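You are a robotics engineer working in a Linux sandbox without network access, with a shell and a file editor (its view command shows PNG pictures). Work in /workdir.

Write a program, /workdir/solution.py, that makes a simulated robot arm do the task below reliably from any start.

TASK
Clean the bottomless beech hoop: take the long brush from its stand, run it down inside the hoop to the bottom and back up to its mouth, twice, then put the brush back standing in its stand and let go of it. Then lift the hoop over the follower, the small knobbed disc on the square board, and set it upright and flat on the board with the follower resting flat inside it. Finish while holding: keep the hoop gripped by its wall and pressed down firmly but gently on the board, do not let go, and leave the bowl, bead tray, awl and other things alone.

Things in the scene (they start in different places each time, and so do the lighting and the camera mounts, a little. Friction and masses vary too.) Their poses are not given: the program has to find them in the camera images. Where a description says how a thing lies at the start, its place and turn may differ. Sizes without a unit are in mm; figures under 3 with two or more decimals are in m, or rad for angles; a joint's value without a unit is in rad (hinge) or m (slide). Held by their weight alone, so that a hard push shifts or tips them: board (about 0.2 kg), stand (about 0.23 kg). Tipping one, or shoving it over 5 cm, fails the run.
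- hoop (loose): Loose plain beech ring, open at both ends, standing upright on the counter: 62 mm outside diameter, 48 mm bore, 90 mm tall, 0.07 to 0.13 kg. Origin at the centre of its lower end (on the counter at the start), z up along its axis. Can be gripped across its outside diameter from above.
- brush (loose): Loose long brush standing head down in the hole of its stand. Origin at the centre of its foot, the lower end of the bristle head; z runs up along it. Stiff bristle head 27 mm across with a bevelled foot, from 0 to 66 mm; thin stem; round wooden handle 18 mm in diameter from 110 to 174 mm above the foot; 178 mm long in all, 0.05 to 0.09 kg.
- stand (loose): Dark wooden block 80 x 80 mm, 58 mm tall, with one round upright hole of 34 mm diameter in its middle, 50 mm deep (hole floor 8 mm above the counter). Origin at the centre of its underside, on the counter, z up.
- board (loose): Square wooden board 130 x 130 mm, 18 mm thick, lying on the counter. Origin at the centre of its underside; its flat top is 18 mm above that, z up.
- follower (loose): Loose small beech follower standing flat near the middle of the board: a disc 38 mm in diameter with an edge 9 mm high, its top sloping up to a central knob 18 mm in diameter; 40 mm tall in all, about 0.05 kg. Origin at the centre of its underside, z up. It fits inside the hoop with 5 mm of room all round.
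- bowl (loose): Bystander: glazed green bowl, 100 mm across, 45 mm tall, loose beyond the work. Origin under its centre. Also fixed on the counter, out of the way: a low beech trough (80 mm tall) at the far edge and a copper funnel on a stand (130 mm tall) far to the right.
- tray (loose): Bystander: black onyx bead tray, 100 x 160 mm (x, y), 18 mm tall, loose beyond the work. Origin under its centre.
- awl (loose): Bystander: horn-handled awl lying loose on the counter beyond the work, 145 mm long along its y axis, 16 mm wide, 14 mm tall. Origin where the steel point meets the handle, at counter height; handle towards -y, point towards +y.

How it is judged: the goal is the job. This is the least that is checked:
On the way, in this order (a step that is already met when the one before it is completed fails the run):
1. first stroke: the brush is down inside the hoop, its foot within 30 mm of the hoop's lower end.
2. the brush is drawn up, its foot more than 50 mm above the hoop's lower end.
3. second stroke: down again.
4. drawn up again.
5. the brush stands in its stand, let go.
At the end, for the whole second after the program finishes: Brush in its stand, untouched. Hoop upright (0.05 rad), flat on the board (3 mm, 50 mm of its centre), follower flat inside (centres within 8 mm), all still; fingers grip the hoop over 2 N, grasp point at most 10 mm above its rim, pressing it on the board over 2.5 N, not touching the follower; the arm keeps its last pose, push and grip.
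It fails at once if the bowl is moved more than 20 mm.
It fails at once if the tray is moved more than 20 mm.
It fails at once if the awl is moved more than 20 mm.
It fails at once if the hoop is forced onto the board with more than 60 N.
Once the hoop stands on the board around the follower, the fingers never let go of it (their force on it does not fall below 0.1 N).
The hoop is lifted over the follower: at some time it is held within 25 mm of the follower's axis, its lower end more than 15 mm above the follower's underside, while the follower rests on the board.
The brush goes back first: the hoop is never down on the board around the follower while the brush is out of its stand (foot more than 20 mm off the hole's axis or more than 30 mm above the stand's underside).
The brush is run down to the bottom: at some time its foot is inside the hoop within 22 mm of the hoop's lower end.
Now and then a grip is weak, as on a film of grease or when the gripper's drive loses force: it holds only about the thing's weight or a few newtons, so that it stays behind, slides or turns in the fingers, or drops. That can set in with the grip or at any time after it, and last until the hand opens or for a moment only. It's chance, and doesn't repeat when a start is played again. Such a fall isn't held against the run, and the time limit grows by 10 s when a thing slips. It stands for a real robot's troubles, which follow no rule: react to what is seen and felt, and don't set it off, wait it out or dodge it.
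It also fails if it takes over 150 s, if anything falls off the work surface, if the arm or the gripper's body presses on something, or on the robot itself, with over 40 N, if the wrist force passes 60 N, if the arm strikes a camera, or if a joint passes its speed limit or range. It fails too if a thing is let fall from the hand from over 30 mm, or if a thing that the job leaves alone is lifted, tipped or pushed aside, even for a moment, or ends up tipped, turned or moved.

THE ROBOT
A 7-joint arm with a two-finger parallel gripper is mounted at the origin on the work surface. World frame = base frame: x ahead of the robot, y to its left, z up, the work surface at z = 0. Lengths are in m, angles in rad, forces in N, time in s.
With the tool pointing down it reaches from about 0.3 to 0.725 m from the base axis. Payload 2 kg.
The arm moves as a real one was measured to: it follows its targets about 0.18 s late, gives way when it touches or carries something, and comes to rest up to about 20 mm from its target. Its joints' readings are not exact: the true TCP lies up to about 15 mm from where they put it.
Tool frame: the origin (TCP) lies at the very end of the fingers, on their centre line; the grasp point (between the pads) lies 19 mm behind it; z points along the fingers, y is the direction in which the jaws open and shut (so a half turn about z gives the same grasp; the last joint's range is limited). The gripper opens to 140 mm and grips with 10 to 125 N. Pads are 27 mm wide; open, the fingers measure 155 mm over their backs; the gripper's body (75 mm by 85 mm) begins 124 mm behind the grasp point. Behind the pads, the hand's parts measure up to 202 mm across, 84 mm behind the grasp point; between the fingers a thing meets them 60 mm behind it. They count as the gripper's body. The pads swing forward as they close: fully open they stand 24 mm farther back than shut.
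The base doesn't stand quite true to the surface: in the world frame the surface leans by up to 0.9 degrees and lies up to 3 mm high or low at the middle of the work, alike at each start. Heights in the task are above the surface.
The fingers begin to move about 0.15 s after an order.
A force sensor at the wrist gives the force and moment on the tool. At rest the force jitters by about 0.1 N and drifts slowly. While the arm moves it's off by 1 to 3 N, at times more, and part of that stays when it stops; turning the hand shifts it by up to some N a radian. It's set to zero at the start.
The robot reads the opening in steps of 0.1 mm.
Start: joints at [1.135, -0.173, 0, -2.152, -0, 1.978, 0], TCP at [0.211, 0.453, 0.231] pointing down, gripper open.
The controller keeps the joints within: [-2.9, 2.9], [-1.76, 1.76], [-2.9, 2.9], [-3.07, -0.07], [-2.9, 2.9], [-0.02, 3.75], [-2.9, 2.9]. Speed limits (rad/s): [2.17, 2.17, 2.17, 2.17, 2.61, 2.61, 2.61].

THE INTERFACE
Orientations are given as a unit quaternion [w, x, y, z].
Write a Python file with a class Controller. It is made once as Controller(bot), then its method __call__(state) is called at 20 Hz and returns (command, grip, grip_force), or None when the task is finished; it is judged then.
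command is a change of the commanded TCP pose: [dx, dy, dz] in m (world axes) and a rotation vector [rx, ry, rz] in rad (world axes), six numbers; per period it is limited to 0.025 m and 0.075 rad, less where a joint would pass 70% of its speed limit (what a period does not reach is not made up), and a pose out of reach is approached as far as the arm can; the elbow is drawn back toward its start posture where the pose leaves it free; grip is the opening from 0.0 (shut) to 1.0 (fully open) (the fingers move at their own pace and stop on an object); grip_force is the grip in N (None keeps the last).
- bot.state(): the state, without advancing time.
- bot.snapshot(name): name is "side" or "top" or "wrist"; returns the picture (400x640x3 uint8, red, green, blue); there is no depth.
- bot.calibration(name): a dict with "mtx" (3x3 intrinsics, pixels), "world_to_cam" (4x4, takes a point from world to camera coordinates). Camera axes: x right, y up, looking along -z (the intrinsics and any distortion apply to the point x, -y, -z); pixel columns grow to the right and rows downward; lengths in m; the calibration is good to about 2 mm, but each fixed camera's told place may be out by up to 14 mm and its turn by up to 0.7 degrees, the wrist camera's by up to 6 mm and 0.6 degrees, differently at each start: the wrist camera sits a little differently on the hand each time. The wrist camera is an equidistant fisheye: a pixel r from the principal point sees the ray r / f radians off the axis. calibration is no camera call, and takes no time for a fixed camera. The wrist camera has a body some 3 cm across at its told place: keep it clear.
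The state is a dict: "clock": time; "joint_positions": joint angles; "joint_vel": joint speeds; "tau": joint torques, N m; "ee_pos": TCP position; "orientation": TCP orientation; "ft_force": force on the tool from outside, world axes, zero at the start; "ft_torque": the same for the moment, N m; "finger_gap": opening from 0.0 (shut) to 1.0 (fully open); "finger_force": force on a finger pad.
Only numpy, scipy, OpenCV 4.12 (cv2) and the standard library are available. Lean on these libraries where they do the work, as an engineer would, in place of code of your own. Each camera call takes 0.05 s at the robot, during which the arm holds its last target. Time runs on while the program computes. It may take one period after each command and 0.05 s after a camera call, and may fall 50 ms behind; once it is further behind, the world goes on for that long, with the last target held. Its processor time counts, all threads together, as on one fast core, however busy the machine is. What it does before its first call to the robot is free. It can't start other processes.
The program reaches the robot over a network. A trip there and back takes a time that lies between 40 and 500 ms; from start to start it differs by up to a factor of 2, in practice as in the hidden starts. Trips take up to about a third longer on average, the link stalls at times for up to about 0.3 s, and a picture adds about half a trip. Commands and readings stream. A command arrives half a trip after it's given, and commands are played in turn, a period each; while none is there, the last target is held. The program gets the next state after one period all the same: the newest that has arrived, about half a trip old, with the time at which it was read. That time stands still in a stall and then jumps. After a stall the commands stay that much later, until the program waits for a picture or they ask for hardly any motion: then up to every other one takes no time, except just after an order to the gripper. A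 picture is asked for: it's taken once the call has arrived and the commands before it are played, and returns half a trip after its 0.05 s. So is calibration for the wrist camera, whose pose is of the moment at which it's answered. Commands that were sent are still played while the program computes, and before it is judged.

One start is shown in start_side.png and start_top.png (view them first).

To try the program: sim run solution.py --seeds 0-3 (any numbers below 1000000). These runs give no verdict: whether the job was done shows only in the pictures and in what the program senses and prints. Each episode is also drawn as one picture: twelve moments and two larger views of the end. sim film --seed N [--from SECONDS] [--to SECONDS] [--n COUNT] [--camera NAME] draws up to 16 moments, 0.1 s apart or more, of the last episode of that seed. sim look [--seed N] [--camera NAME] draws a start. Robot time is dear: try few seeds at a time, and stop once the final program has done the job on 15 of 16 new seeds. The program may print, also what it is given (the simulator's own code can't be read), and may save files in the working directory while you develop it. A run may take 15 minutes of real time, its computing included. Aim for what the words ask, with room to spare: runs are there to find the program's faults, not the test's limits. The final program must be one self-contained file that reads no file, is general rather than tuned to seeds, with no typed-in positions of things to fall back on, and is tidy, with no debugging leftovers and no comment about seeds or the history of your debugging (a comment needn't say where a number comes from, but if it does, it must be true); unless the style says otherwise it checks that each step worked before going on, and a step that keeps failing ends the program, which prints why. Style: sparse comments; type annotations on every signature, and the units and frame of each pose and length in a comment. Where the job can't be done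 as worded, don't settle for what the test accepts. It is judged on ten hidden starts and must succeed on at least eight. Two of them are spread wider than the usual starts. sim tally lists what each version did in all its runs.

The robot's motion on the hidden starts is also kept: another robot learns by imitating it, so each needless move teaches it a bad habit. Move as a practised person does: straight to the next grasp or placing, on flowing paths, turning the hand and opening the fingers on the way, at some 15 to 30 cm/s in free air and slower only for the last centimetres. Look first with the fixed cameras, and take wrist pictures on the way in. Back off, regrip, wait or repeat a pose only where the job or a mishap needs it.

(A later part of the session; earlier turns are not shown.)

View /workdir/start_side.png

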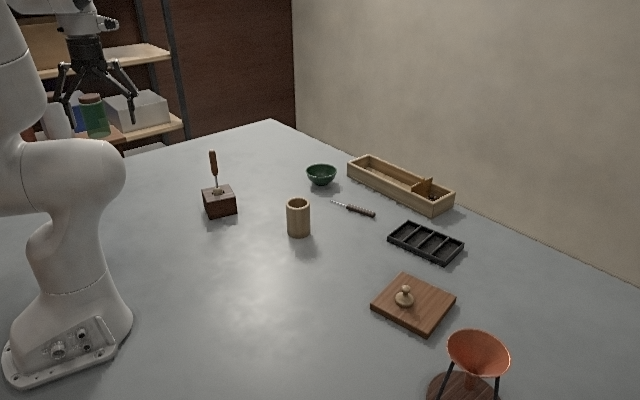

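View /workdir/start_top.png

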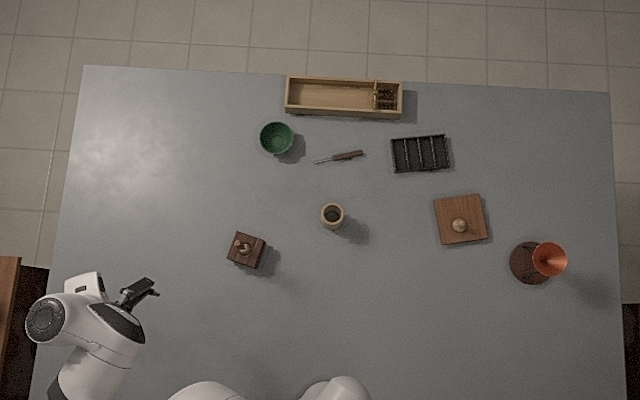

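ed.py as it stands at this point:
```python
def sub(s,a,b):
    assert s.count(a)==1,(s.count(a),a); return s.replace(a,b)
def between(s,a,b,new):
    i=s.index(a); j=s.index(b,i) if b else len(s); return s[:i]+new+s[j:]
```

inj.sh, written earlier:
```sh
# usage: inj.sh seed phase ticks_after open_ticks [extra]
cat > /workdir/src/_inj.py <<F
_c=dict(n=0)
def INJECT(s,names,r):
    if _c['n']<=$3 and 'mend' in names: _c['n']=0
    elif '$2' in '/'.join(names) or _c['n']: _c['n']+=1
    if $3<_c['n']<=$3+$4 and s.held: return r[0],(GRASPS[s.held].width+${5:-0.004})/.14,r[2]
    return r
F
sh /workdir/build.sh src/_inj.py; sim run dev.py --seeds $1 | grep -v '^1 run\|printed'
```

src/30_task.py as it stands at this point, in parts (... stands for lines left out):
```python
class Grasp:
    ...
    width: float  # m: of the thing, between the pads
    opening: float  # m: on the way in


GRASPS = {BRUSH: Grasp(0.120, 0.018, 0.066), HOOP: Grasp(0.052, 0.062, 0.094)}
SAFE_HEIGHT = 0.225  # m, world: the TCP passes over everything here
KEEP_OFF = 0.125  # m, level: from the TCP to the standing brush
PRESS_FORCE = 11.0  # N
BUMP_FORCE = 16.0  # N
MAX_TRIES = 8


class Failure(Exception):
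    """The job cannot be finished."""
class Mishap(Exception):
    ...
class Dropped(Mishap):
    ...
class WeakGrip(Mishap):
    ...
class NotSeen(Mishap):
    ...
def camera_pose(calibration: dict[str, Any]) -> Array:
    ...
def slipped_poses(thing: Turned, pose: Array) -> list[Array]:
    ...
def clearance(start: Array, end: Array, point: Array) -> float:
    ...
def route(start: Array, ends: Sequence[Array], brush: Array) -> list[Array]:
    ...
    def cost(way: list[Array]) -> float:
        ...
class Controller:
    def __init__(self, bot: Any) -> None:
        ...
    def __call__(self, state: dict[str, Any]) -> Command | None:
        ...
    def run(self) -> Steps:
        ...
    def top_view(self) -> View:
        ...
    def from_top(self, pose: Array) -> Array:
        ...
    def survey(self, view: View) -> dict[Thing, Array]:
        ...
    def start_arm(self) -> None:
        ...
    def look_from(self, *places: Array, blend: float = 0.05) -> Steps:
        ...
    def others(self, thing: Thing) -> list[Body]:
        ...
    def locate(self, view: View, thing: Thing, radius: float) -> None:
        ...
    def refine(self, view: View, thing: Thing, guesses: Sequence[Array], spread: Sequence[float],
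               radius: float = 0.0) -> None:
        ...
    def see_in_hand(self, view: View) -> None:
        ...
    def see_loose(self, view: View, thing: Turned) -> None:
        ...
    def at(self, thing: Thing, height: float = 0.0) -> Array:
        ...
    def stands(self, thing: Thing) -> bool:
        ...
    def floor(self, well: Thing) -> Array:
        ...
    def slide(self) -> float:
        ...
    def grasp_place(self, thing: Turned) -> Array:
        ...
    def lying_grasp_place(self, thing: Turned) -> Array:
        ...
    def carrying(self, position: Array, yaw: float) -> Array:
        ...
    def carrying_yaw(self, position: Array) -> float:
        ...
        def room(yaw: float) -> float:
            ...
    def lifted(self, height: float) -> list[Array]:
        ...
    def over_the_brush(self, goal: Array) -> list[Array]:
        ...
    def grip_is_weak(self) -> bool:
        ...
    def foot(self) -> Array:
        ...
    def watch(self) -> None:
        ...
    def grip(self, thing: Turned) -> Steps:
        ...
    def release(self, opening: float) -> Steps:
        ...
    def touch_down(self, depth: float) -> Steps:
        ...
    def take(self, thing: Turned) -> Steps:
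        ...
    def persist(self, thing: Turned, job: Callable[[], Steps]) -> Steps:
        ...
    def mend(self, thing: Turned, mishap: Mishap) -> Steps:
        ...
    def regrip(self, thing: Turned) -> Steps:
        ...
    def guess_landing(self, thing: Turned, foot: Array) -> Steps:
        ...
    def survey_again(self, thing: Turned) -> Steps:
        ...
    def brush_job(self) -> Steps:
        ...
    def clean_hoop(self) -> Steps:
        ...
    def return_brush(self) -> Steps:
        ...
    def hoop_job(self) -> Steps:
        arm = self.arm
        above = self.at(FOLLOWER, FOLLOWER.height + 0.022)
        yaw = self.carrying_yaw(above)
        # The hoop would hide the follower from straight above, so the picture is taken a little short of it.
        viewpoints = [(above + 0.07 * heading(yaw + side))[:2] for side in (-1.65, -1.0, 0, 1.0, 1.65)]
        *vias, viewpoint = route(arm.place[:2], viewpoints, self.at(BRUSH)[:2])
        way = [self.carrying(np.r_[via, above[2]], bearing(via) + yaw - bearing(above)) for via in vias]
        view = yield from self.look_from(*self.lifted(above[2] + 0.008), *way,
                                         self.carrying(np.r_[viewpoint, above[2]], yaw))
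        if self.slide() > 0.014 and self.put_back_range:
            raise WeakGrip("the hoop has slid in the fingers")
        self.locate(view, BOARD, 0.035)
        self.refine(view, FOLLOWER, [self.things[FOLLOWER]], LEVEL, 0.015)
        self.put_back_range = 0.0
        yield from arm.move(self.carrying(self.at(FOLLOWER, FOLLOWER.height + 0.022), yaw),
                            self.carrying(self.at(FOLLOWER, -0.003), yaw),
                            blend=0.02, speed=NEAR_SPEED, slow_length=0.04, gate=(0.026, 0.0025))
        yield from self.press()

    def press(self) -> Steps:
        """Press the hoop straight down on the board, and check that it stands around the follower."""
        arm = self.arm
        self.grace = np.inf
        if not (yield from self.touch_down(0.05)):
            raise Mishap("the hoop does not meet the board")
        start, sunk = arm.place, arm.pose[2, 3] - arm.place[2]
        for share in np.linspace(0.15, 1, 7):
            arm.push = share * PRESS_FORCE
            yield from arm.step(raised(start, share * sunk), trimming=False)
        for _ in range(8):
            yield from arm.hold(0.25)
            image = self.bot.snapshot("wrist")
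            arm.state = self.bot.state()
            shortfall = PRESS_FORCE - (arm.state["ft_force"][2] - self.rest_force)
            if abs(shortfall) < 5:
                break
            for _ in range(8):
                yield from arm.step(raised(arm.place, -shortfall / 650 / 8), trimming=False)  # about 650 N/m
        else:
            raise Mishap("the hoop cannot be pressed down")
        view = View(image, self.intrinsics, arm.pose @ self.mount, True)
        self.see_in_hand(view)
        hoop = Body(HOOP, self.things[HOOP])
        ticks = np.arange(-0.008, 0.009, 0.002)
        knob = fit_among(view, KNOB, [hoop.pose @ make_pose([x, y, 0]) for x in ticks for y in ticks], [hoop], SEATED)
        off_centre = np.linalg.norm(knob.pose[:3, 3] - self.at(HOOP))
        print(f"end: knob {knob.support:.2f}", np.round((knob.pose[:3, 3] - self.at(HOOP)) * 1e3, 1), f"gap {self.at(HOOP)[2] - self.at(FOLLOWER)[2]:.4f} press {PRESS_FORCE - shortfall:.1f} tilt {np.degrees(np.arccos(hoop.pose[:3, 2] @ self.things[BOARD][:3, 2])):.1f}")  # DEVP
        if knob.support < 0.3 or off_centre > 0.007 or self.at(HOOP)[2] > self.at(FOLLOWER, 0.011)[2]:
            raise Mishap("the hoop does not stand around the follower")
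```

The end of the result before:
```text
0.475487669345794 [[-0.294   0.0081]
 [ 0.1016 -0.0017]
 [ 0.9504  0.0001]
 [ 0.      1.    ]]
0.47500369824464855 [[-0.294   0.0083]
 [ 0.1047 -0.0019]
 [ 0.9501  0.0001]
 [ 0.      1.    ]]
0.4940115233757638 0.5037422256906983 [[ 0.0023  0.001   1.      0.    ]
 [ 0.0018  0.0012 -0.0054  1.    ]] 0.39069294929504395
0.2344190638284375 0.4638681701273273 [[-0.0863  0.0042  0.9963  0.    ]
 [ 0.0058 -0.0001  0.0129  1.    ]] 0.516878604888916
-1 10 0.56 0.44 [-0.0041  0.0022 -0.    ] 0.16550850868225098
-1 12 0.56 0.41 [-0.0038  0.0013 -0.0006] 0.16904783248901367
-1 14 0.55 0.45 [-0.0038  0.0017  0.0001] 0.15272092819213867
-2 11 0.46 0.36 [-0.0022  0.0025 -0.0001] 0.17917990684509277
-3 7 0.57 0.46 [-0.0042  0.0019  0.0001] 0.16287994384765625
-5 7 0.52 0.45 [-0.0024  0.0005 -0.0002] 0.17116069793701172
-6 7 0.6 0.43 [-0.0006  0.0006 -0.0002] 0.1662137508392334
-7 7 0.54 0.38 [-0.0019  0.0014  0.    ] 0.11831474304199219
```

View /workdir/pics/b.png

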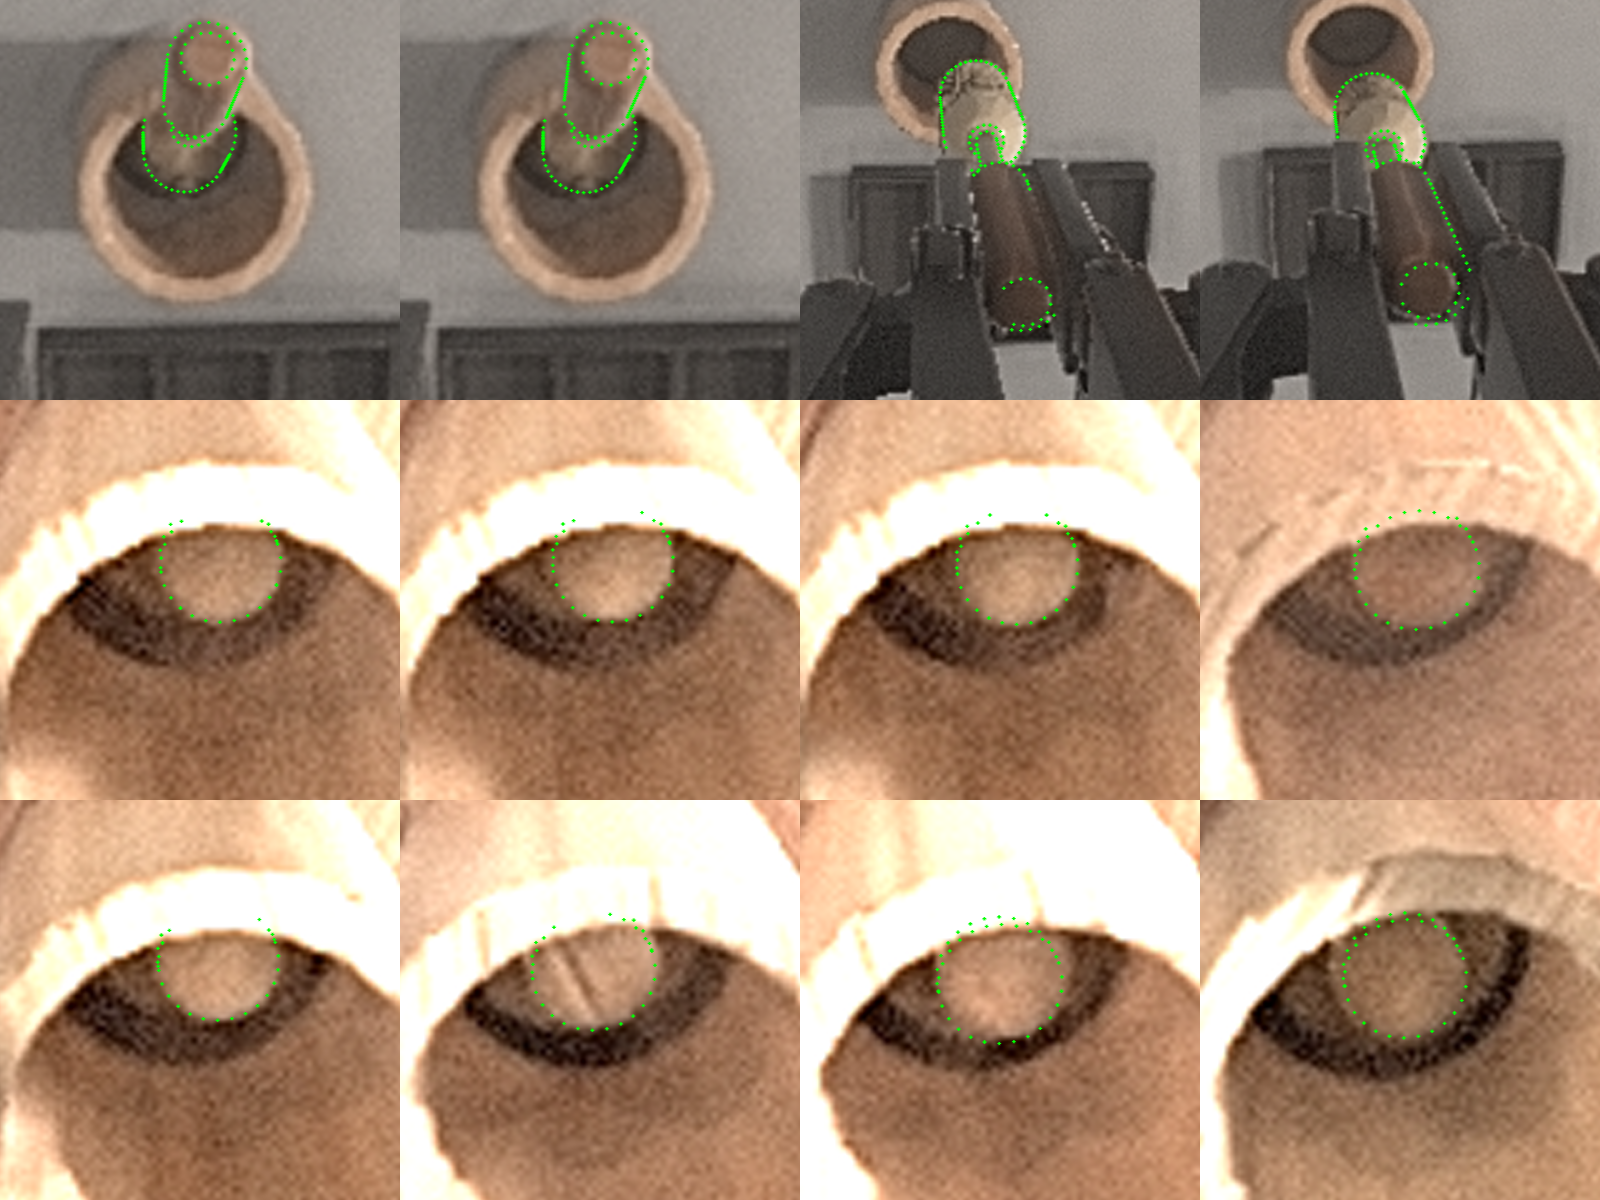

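```bash
cd /workdir; python3 - <<'E'
from ed import *
s=open('src/30_task.py').read()
s=sub(s,"self.carrying(self.at(FOLLOWER, -0.003), yaw)","self.carrying(self.at(FOLLOWER, 0.001), yaw)")
s=sub(s,"gate=(0.026, 0.0025)","gate=(0.018, 0.0025)")
s=sub(s,"PRESS_FORCE = 11.0","PRESS_FORCE = 12.0")
s=between(s,"        if not (yield from self.touch_down(0.05))","        view = View(image, self.intrinsics, arm.pose",'''        for arm.push in np.linspace(0, PRESS_FORCE, 13)[1:]:
            yield from arm.hold(PERIOD)
        for _ in range(6):
            yield from arm.hold(0.25)
            image = self.bot.snapshot("wrist")
            arm.state = self.bot.state()
            force = arm.state["ft_force"][2] - self.rest_force
            if 0.5 * PRESS_FORCE < force < 1.6 * PRESS_FORCE:
                break
            sink = (PRESS_FORCE - force) / 650  # m: the arm gives about 650 N/m
            for _ in range(10):
                yield from arm.step(raised(arm.place, -sink / 10), trimming=False)
        else:
            raise Mishap("the hoop cannot be pressed down")
''')
s=s.replace("{PRESS_FORCE - shortfall:.1f}","{force:.1f}").replace("knob.support < 0.3","knob.support < 0.22")
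open('src/30_task.py','w').write(s)
E
sh inj.sh 11 hoop_job/look_from 24 4;  sh inj.sh 12 return_brush/look_from 10 4; sh inj.sh 13 clean_hoop/look_from 28 1 0.0; python3 rep.py -3 -2 -1
```

View /workdir/pics/b.png

```text
seed 11: ran (78.45 s, 1.57 s of it while the program computed)
  peaks (forces smoothed over 0.04 s; joint_speed as a share of its limit): {'wrist_N': 12.77, 'joint_speed': 0.53}
    27.9 s: the grip on the hoop is weak.
    28.0 s: the hoop slipped out of the fingers.
    31.2 s: the hoop is not where it was seen.
    end: knob 0.00 [-1.4 11.2 -0.2] gap 0.0011 press 13.5 tilt 0.3
    52.3 s: the hoop does not stand around the follower.
    end: knob 0.00 [-1.3 11.2 -0.2] gap 0.0009 press 10.8 tilt 0.6
    58.2 s: the hoop does not stand around the follower.
    end: knob 0.00 [-1.4 11.2 -0.3] gap 0.0009 press 12.1 tilt 0.5
    65.2 s: the hoop does not stand around the follower.
    end: knob 0.00 [-1.4 11.2 -0.3] gap 0.0011 press 10.6 tilt 0.6
    70.9 s: the hoop does not stand around the follower.
    end: knob 0.00 [-1.4 11.2 -0.3] gap 0.0012 press 10.3 tilt 0.6
    76.8 s: the hoop does not stand around the follower.
    Giving up: after 8 tries with the hoop, the hoop does not stand around the follower.
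    log 1954.481
seed 11 drawn, picture: /workdir/pics/film_31_11.png
seed 12: ran (42.51 s, 0.68 s of it while the program computed)
  peaks (forces smoothed over 0.04 s; joint_speed as a share of its limit): {'wrist_N': 12.31, 'joint_speed': 0.25}
    16.5 s: the brush slipped out of the fingers.
    end: knob 0.40 [-0.5  2.  -0.2] gap 0.0042 press 13.1 tilt 0.7
    log 2022.891
seed 12 drawn, picture: /workdir/pics/film_32_12.png
seed 13: ran (37.73 s, 0.53 s of it while the program computed)
  peaks (forces smoothed over 0.04 s; joint_speed as a share of its limit): {'wrist_N': 19.69, 'joint_speed': 0.23}
    end: knob 0.42 [-3.7 -1.1  0. ] gap 0.0096 press 10.2 tilt 0.9
    log 2090.615
seed 13 drawn, picture: /workdir/pics/film_33_13.png
1.6 take/look_from | 5.7 take | 6.8 take/wait_for | 6.8 take | 6.9 take/grip/wait_for | 7.9 clean_hoop/look_from | 11.5 clean_hoop | 14.7 return_brush/look_from | 18.4 return_brush | 18.8 return_brush/wait_for | 19.2 return_brush | 20.2 return_brush/release | 20.5 take/look_from | 24.1 take | 25.1 take/grip/wait_for | 25.9 hoop_job/look_from | 27.9 mend/regrip | 28.0 mend | 28.9 take/look_from | 31.2 mend/release | 31.6 mend/survey_again | 35.3 take/look_from | 40.4 take | 41.6 take/grip/wait_for | 42.5 hoop_job/look_from | 49.0 hoop_job | 50.7 hoop_job/press | 52.3 hoop_job/look_from | 54.8 hoop_job | 56.5 hoop_job/press | 58.2 hoop_job/look_from | 60.5 hoop_job | 61.7 hoop_job/wait_for | 63.0 hoop_job | 63.5 hoop_job/press | 65.2 hoop_job/look_from | 67.6 hoop_job | 69.3 hoop_job/press | 70.9 hoop_job/look_from | 73.4 hoop_job | 74.5 hoop_job/wait_for | 74.7 hoop_job | 75.2 hoop_job/press | 76.8 
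cpu [0.12, 0.05, 0.06, 0.06, 0.05, 0.09, 1.21, 0.06, 0.26, 0.08, 0.34, 0.07, 0.22, 0.08, 0.23, 0.08, 0.34, 0.08, 0.09] delay 13
 v 2 locate* stand shift [-0.4  1.9  5.9] rot [ 0.2 -0.4  0. ] sup 0.64 at [477.  -63.5   5.9]
 v 2 see_loose brush shift [-0.6  0.3 -0.2] rot [-0.9  0.3  0. ] sup 0.60 at [476.6 -64.   13.6]
 v 3 see_in_hand brush shift [-1.9  0.1  0.3] rot [-0.  -0.2 -0. ] sup 0.55 at [624.6 278.2 132.8]
 v 3 locate* hoop shift [ 2.8  0.6 -7.8] rot [-0.7 -1.2  2. ] sup 0.75 at [631.2 285.2  -2. ]
 v 4 see_in_hand brush shift [-0.2  0.3  1. ] rot [ 0. -0.  0.] sup 0.60 at [473.3 -63.1  96.7]
 v 4 locate* stand shift [-1.3  1.2  4.8] rot [-1.   0.  -0.4] sup 0.73 at [475.5 -64.4  10.6]
 v 5 locate* hoop shift [-0.8 -2.   4. ] rot [-0.  -0.5  0.1] sup 0.71 at [628.7 284.9   2. ]
 v 6 locate* hoop shift [ 4.3  3.3 -8.8] rot [-0.  0.  0.] sup 0.01 at [678.2  40.4  -6.7]
 v 7 find_fallen* hoop shift [17.7 -0.4  1. ] rot [  4.5 -22.2   1. ] sup 0.78 at [558.9 116.1  30.6]
 v 7 find_fallen hoop shift [-0.1 -0.1 -0.1] rot [0.4 0.  0. ] sup 0.76 at [559.  116.1  30.5]
 v 7 find_fallen* hoop shift [-27.1   2.9 -18. ] rot [0. 0. 0.] sup 0.29 at [487.7 136.3  -0. ]
 v 7 find_fallen hoop shift [-0.  0. -0.] rot [0.1 0.  0. ] sup 0.27 at [487.7 136.3  -0. ]
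 v 7 find_fallen* hoop shift [ 84.2  -0.1 -32. ] rot [  1.2 -45.5   0.5] sup 0.40 at [679.4 203.8  30.9]
 v 7 find_fallen hoop shift [-0.  -0.   0.1] rot [ 0. -0.  0.] sup 0.04 at [679.3 203.9  30.9]
 v 7 find_fallen* hoop shift [ -6.   -3.2 -18. ] rot [-0.   0.   0.1] sup 0.82 at [595.7 284.   -0. ]
 v 7 find_fallen hoop shift [-0.  0.  0.] rot [-0.  0. -0.] sup 0.00 at [595.7 284.   -0. ]
 v 8 refine* hoop shift [-2.3 -0.6 -5.9] rot [ 3.2  0.4 -0. ] sup 0.71 at [499.8 145.3  28.1]
 v 9 see_in_hand hoop shift [-0.2 -0.1 -2.8] rot [-0.1 -0.4 -0. ] sup 0.71 at [ 499.7 -423.3   81.2]
 v 9 locate* board shift [ 2.1 -1.6  3.2] rot [0.3 1.1 0.4] sup 0.70 at [ 462.9 -374.4    9.1]
 v 9 refine* follower shift [-0.1  3.7  0.1] rot [-0.  0. -0.] sup 0.52 at [ 437.  -387.3   27.1]
 v 10 see_in_hand hoop shift [ 0.4 -0.1  0.3] rot [-0.1 -0.4 -0. ] sup 0.73 at [ 435.7 -385.4   28.2]
 v 10 press* knob shift [-8. -8.  0.] rot [ 0. -0.  0.] sup 0.00 at [ 434.2 -374.2   28. ]
 v 11 see_in_hand hoop shift [-0.3  0.1 -0.3] rot [-0.   0.2  0. ] sup 0.74 at [ 394.9 -442.    87. ]
 v 11 locate* board shift [1.3 0.2 0.5] rot [-0.2  0.1  0.2] sup 0.77 at [ 463.3 -372.     9.6]
 v 11 refine* follower shift [ 0.7 -1.4 -0. ] rot [ 0.  0. -0.] sup 0.47 at [ 438.9 -384.8   27.5]
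 v 12 see_in_hand hoop shift [ 0.3 -0.2  0.3] rot [-0.  -0.3 -0. ] sup 0.72 at [ 437.5 -383.7   28.5]
 v 12 press* knob shift [-8. -8. -0.] rot [ 0. -0. -0.] sup 0.00 at [ 436.1 -372.4   28.3]
 v 13 see_in_hand hoop shift [-0.4  0.1 -0.2] rot [-0.   0.2  0. ] sup 0.75 at [ 396.4 -439.4   87.7]
 v 13 locate* board shift [ 0.7 -0.1 -0.1] rot [-0.   0.1  0. ] sup 0.79 at [ 463.7 -371.4    9.4]
 v 13 refine* follower shift [-0.2 -0.   0. ] rot [ 0.  0. -0.] sup 0.48 at [ 439.3 -384.4   27.4]
 v 14 see_in_hand hoop shift [ 0.1 -0.2  0.3] rot [-0.  -0.1  0. ] sup 0.73 at [ 439.3 -385.3   28.3]
 v 14 press* knob shift [-8. -8.  0.] rot [-0. -0.  0.] sup 0.00 at [ 437.9 -374.1   28.1]
 v 15 see_in_hand hoop shift [-0.1  0.1 -0.3] rot [-0.   0.1 -0. ] sup 0.76 at [ 397.1 -439.5   85.8]
 v 15 locate* board shift [ 0.2  0.1 -0.2] rot [-0.1  0.2  0.2] sup 0.77 at [ 463.7 -371.1    9.3]
 v 15 refine* follower shift [-0.2 -0.   0. ] rot [ 0.  0. -0.] sup 0.48 at [ 439.2 -384.3   27.3]
 v 16 see_in_hand hoop shift [ 0.1 -0.1  0.3] rot [-0.  -0.1  0. ] sup 0.73 at [ 438.8 -383.    28.4]
 v 16 press* knob shift [-8. -8.  0.] rot [0. 0. 0.] sup 0.00 at [ 437.4 -371.8   28.1]
 v 17 see_in_hand hoop shift [-0.2  0.1 -0.2] rot [-0.   0.1 -0. ] sup 0.75 at [ 397.1 -439.1   87.8]
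 v 17 locate* board shift [-0.2 -0.   0. ] rot [ 0. -0. -0.] sup 0.78 at [ 463.7 -371.3    9.3]
 v 17 refine* follower shift [-0.   0.1  0. ] rot [-0.  0. -0.] sup 0.48 at [ 439.1 -384.5   27.3]
 v 18 see_in_hand hoop shift [ 0.1 -0.2  0.3] rot [ 0.  -0.1  0. ] sup 0.72 at [ 438.4 -384.7   28.4]
 v 18 press* knob shift [-8. -8.  0.] rot [-0. -0.  0.] sup 0.00 at [ 437.  -373.5   28.1]
2.0 take/look_from | 5.5 take | 6.7 take/grip/wait_for | 7.8 clean_hoop/look_from | 11.6 clean_hoop | 14.9 return_brush/look_from | 16.5 mend | 16.7 take/look_from | 19.4 take | 21.1 take/grip/wait_for | 22.1 return_brush/look_from | 26.3 return_brush | 27.9 return_brush/wait_for | 28.0 return_brush/release | 28.3 take/look_from | 32.4 take | 33.4 take/grip/wait_for | 34.4 hoop_job/look_from | 37.2 hoop_job | 38.5 hoop_job/wait_for | 38.5 hoop_job | 39.0 hoop_job/press | 40.8 
cpu [0.09, 0.05, 0.08, 0.5, 0.05, 0.06, 0.17] delay 16
 v 2 locate* stand shift [-0.5 -0.1  3.2] rot [-0.5 -0.3  0.4] sup 0.62 at [553.7 203.7   3.2]
 v 2 see_loose brush shift [0.1 0.2 0.2] rot [-0.9  0.3  0. ] sup 0.55 at [553.5 203.8  11.4]
 v 3 see_in_hand brush shift [-2.  -0.1  1.1] rot [-0.2  0.5  0. ] sup 0.51 at [ 620.6 -207.5  131.3]
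 v 3 locate* hoop shift [ 0.9 -3.   2.3] rot [-1.5 -0.3  3.2] sup 0.66 at [ 623.5 -220.8    5.5]
 v 4 locate* hoop shift [-0.3 -1.4  0.1] rot [-0.6  0.   2.1] sup 0.74 at [ 623.3 -222.2    5.6]
 v 4 refine* brush shift [-0.4 -4.1  0.2] rot [ 0.6 14.  -0. ] sup 0.54 at [ 626.5 -226.1    5.9]
 v 5 see_in_hand brush shift [-0.8  0.  -0. ] rot [-0.   0.1 -0. ] sup 0.50 at [549.3 203.2  91. ]
 v 5 locate* stand shift [ 1.  -0.6 -1.1] rot [-0.4 -0.2  0.2] sup 0.64 at [554.6 204.4   2.1]
 v 6 locate* hoop shift [ 0.5 -0.1 -0.9] rot [-0.3 -0.   0.6] sup 0.68 at [ 623.7 -218.9    4.7]
 v 7 see_in_hand hoop shift [-0.4  0.3  4. ] rot [-0.  -0.3  0. ] sup 0.52 at [ 577.2 -102.1   84.9]
 v 7 locate* board shift [-0.1 -0.9 -1.2] rot [-0.4  0.1  0.2] sup 0.77 at [529.1 -36.2   2. ]
 v 7 refine* follower shift [1.2 2.8 0. ] rot [0. 0. 0.] sup 0.51 at [539.2 -47.6  20. ]
 v 8 see_in_hand hoop shift [-0.4  0.2  1.5] rot [ 0.1 -0.2  0. ] sup 0.51 at [536.4 -48.8  24.2]
 v 8 press* knob shift [-0.6  2.  -0.1] rot [ 0.  -0.1 -0. ] sup 0.40 at [535.9 -46.8  24. ]
1.6 take/look_from | 4.8 take | 6.0 take/grip/wait_for | 6.8 clean_hoop/look_from | 11.3 clean_hoop | 14.8 return_brush/look_from | 19.5 return_brush | 21.1 return_brush/release | 21.2 take/look_from | 25.9 take | 26.8 take/grip/wait_for | 27.7 hoop_job/look_from | 31.2 hoop_job | 32.9 hoop_job/press | 36.0 
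cpu [0.13, 0.07, 0.52, 0.05, 0.05, 0.05, 0.18] delay 13
 v 2 locate* stand shift [-0.7  1.3  5. ] rot [-0.1 -0.3  0.6] sup 0.69 at [538.  286.2   5. ]
 v 2 see_loose brush shift [0.6 0.5 0.1] rot [-0.3  0.2  0. ] sup 0.47 at [537.9 287.   13.1]
 v 3 see_in_hand brush shift [-0.2 -0.1  0.1] rot [-0.1 -0.  -0. ] sup 0.42 at [ 572.1 -304.8  131.4]
 v 3 see_in_hand* brush shift [-40.   -1.3  37.2] rot [-0.1 19.6  0. ] sup 0.43 at [ 569.3 -304.7  143. ]
 v 3 locate* hoop shift [ 1.1 -2.8  0.8] rot [-1.4 -0.3  0.1] sup 0.67 at [ 570.4 -314.4    5.8]
 v 4 see_in_hand brush shift [-0.2 -0.1  0.4] rot [-0.1  0.  -0. ] sup 0.51 at [536.6 284.5  94. ]
 v 4 locate* stand shift [ 0.2 -1.  -0.8] rot [-0.4  0.1  0.5] sup 0.70 at [538.9 285.9   4.3]
 v 5 locate* hoop shift [ 0.2 -0.3  2.3] rot [-0.3 -0.3  0.3] sup 0.65 at [ 570.5 -312.9    8.1]
 v 6 see_in_hand hoop shift [0.5 0.  2.9] rot [-0.  -0.4 -0. ] sup 0.51 at [645.6  51.5  87.7]
 v 6 locate* board shift [ 3.8 -0.2 -9.5] rot [ 0.1 -0.1  0.2] sup 0.66 at [642.8 105.5  -4.5]
 v 6 refine* follower shift [1.8 0.9 0. ] rot [ 0. -0.  0.] sup 0.51 at [638.3 121.4  13.5]
 v 7 see_in_hand hoop shift [0.3 0.  0.2] rot [-0.  -0.3 -0. ] sup 0.49 at [639.3 121.7  23.1]
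 v 7 press* knob shift [-3.8 -0.4  0. ] rot [ 0.1  0.  -0. ] sup 0.42 at [635.6 120.6  23.1]
```

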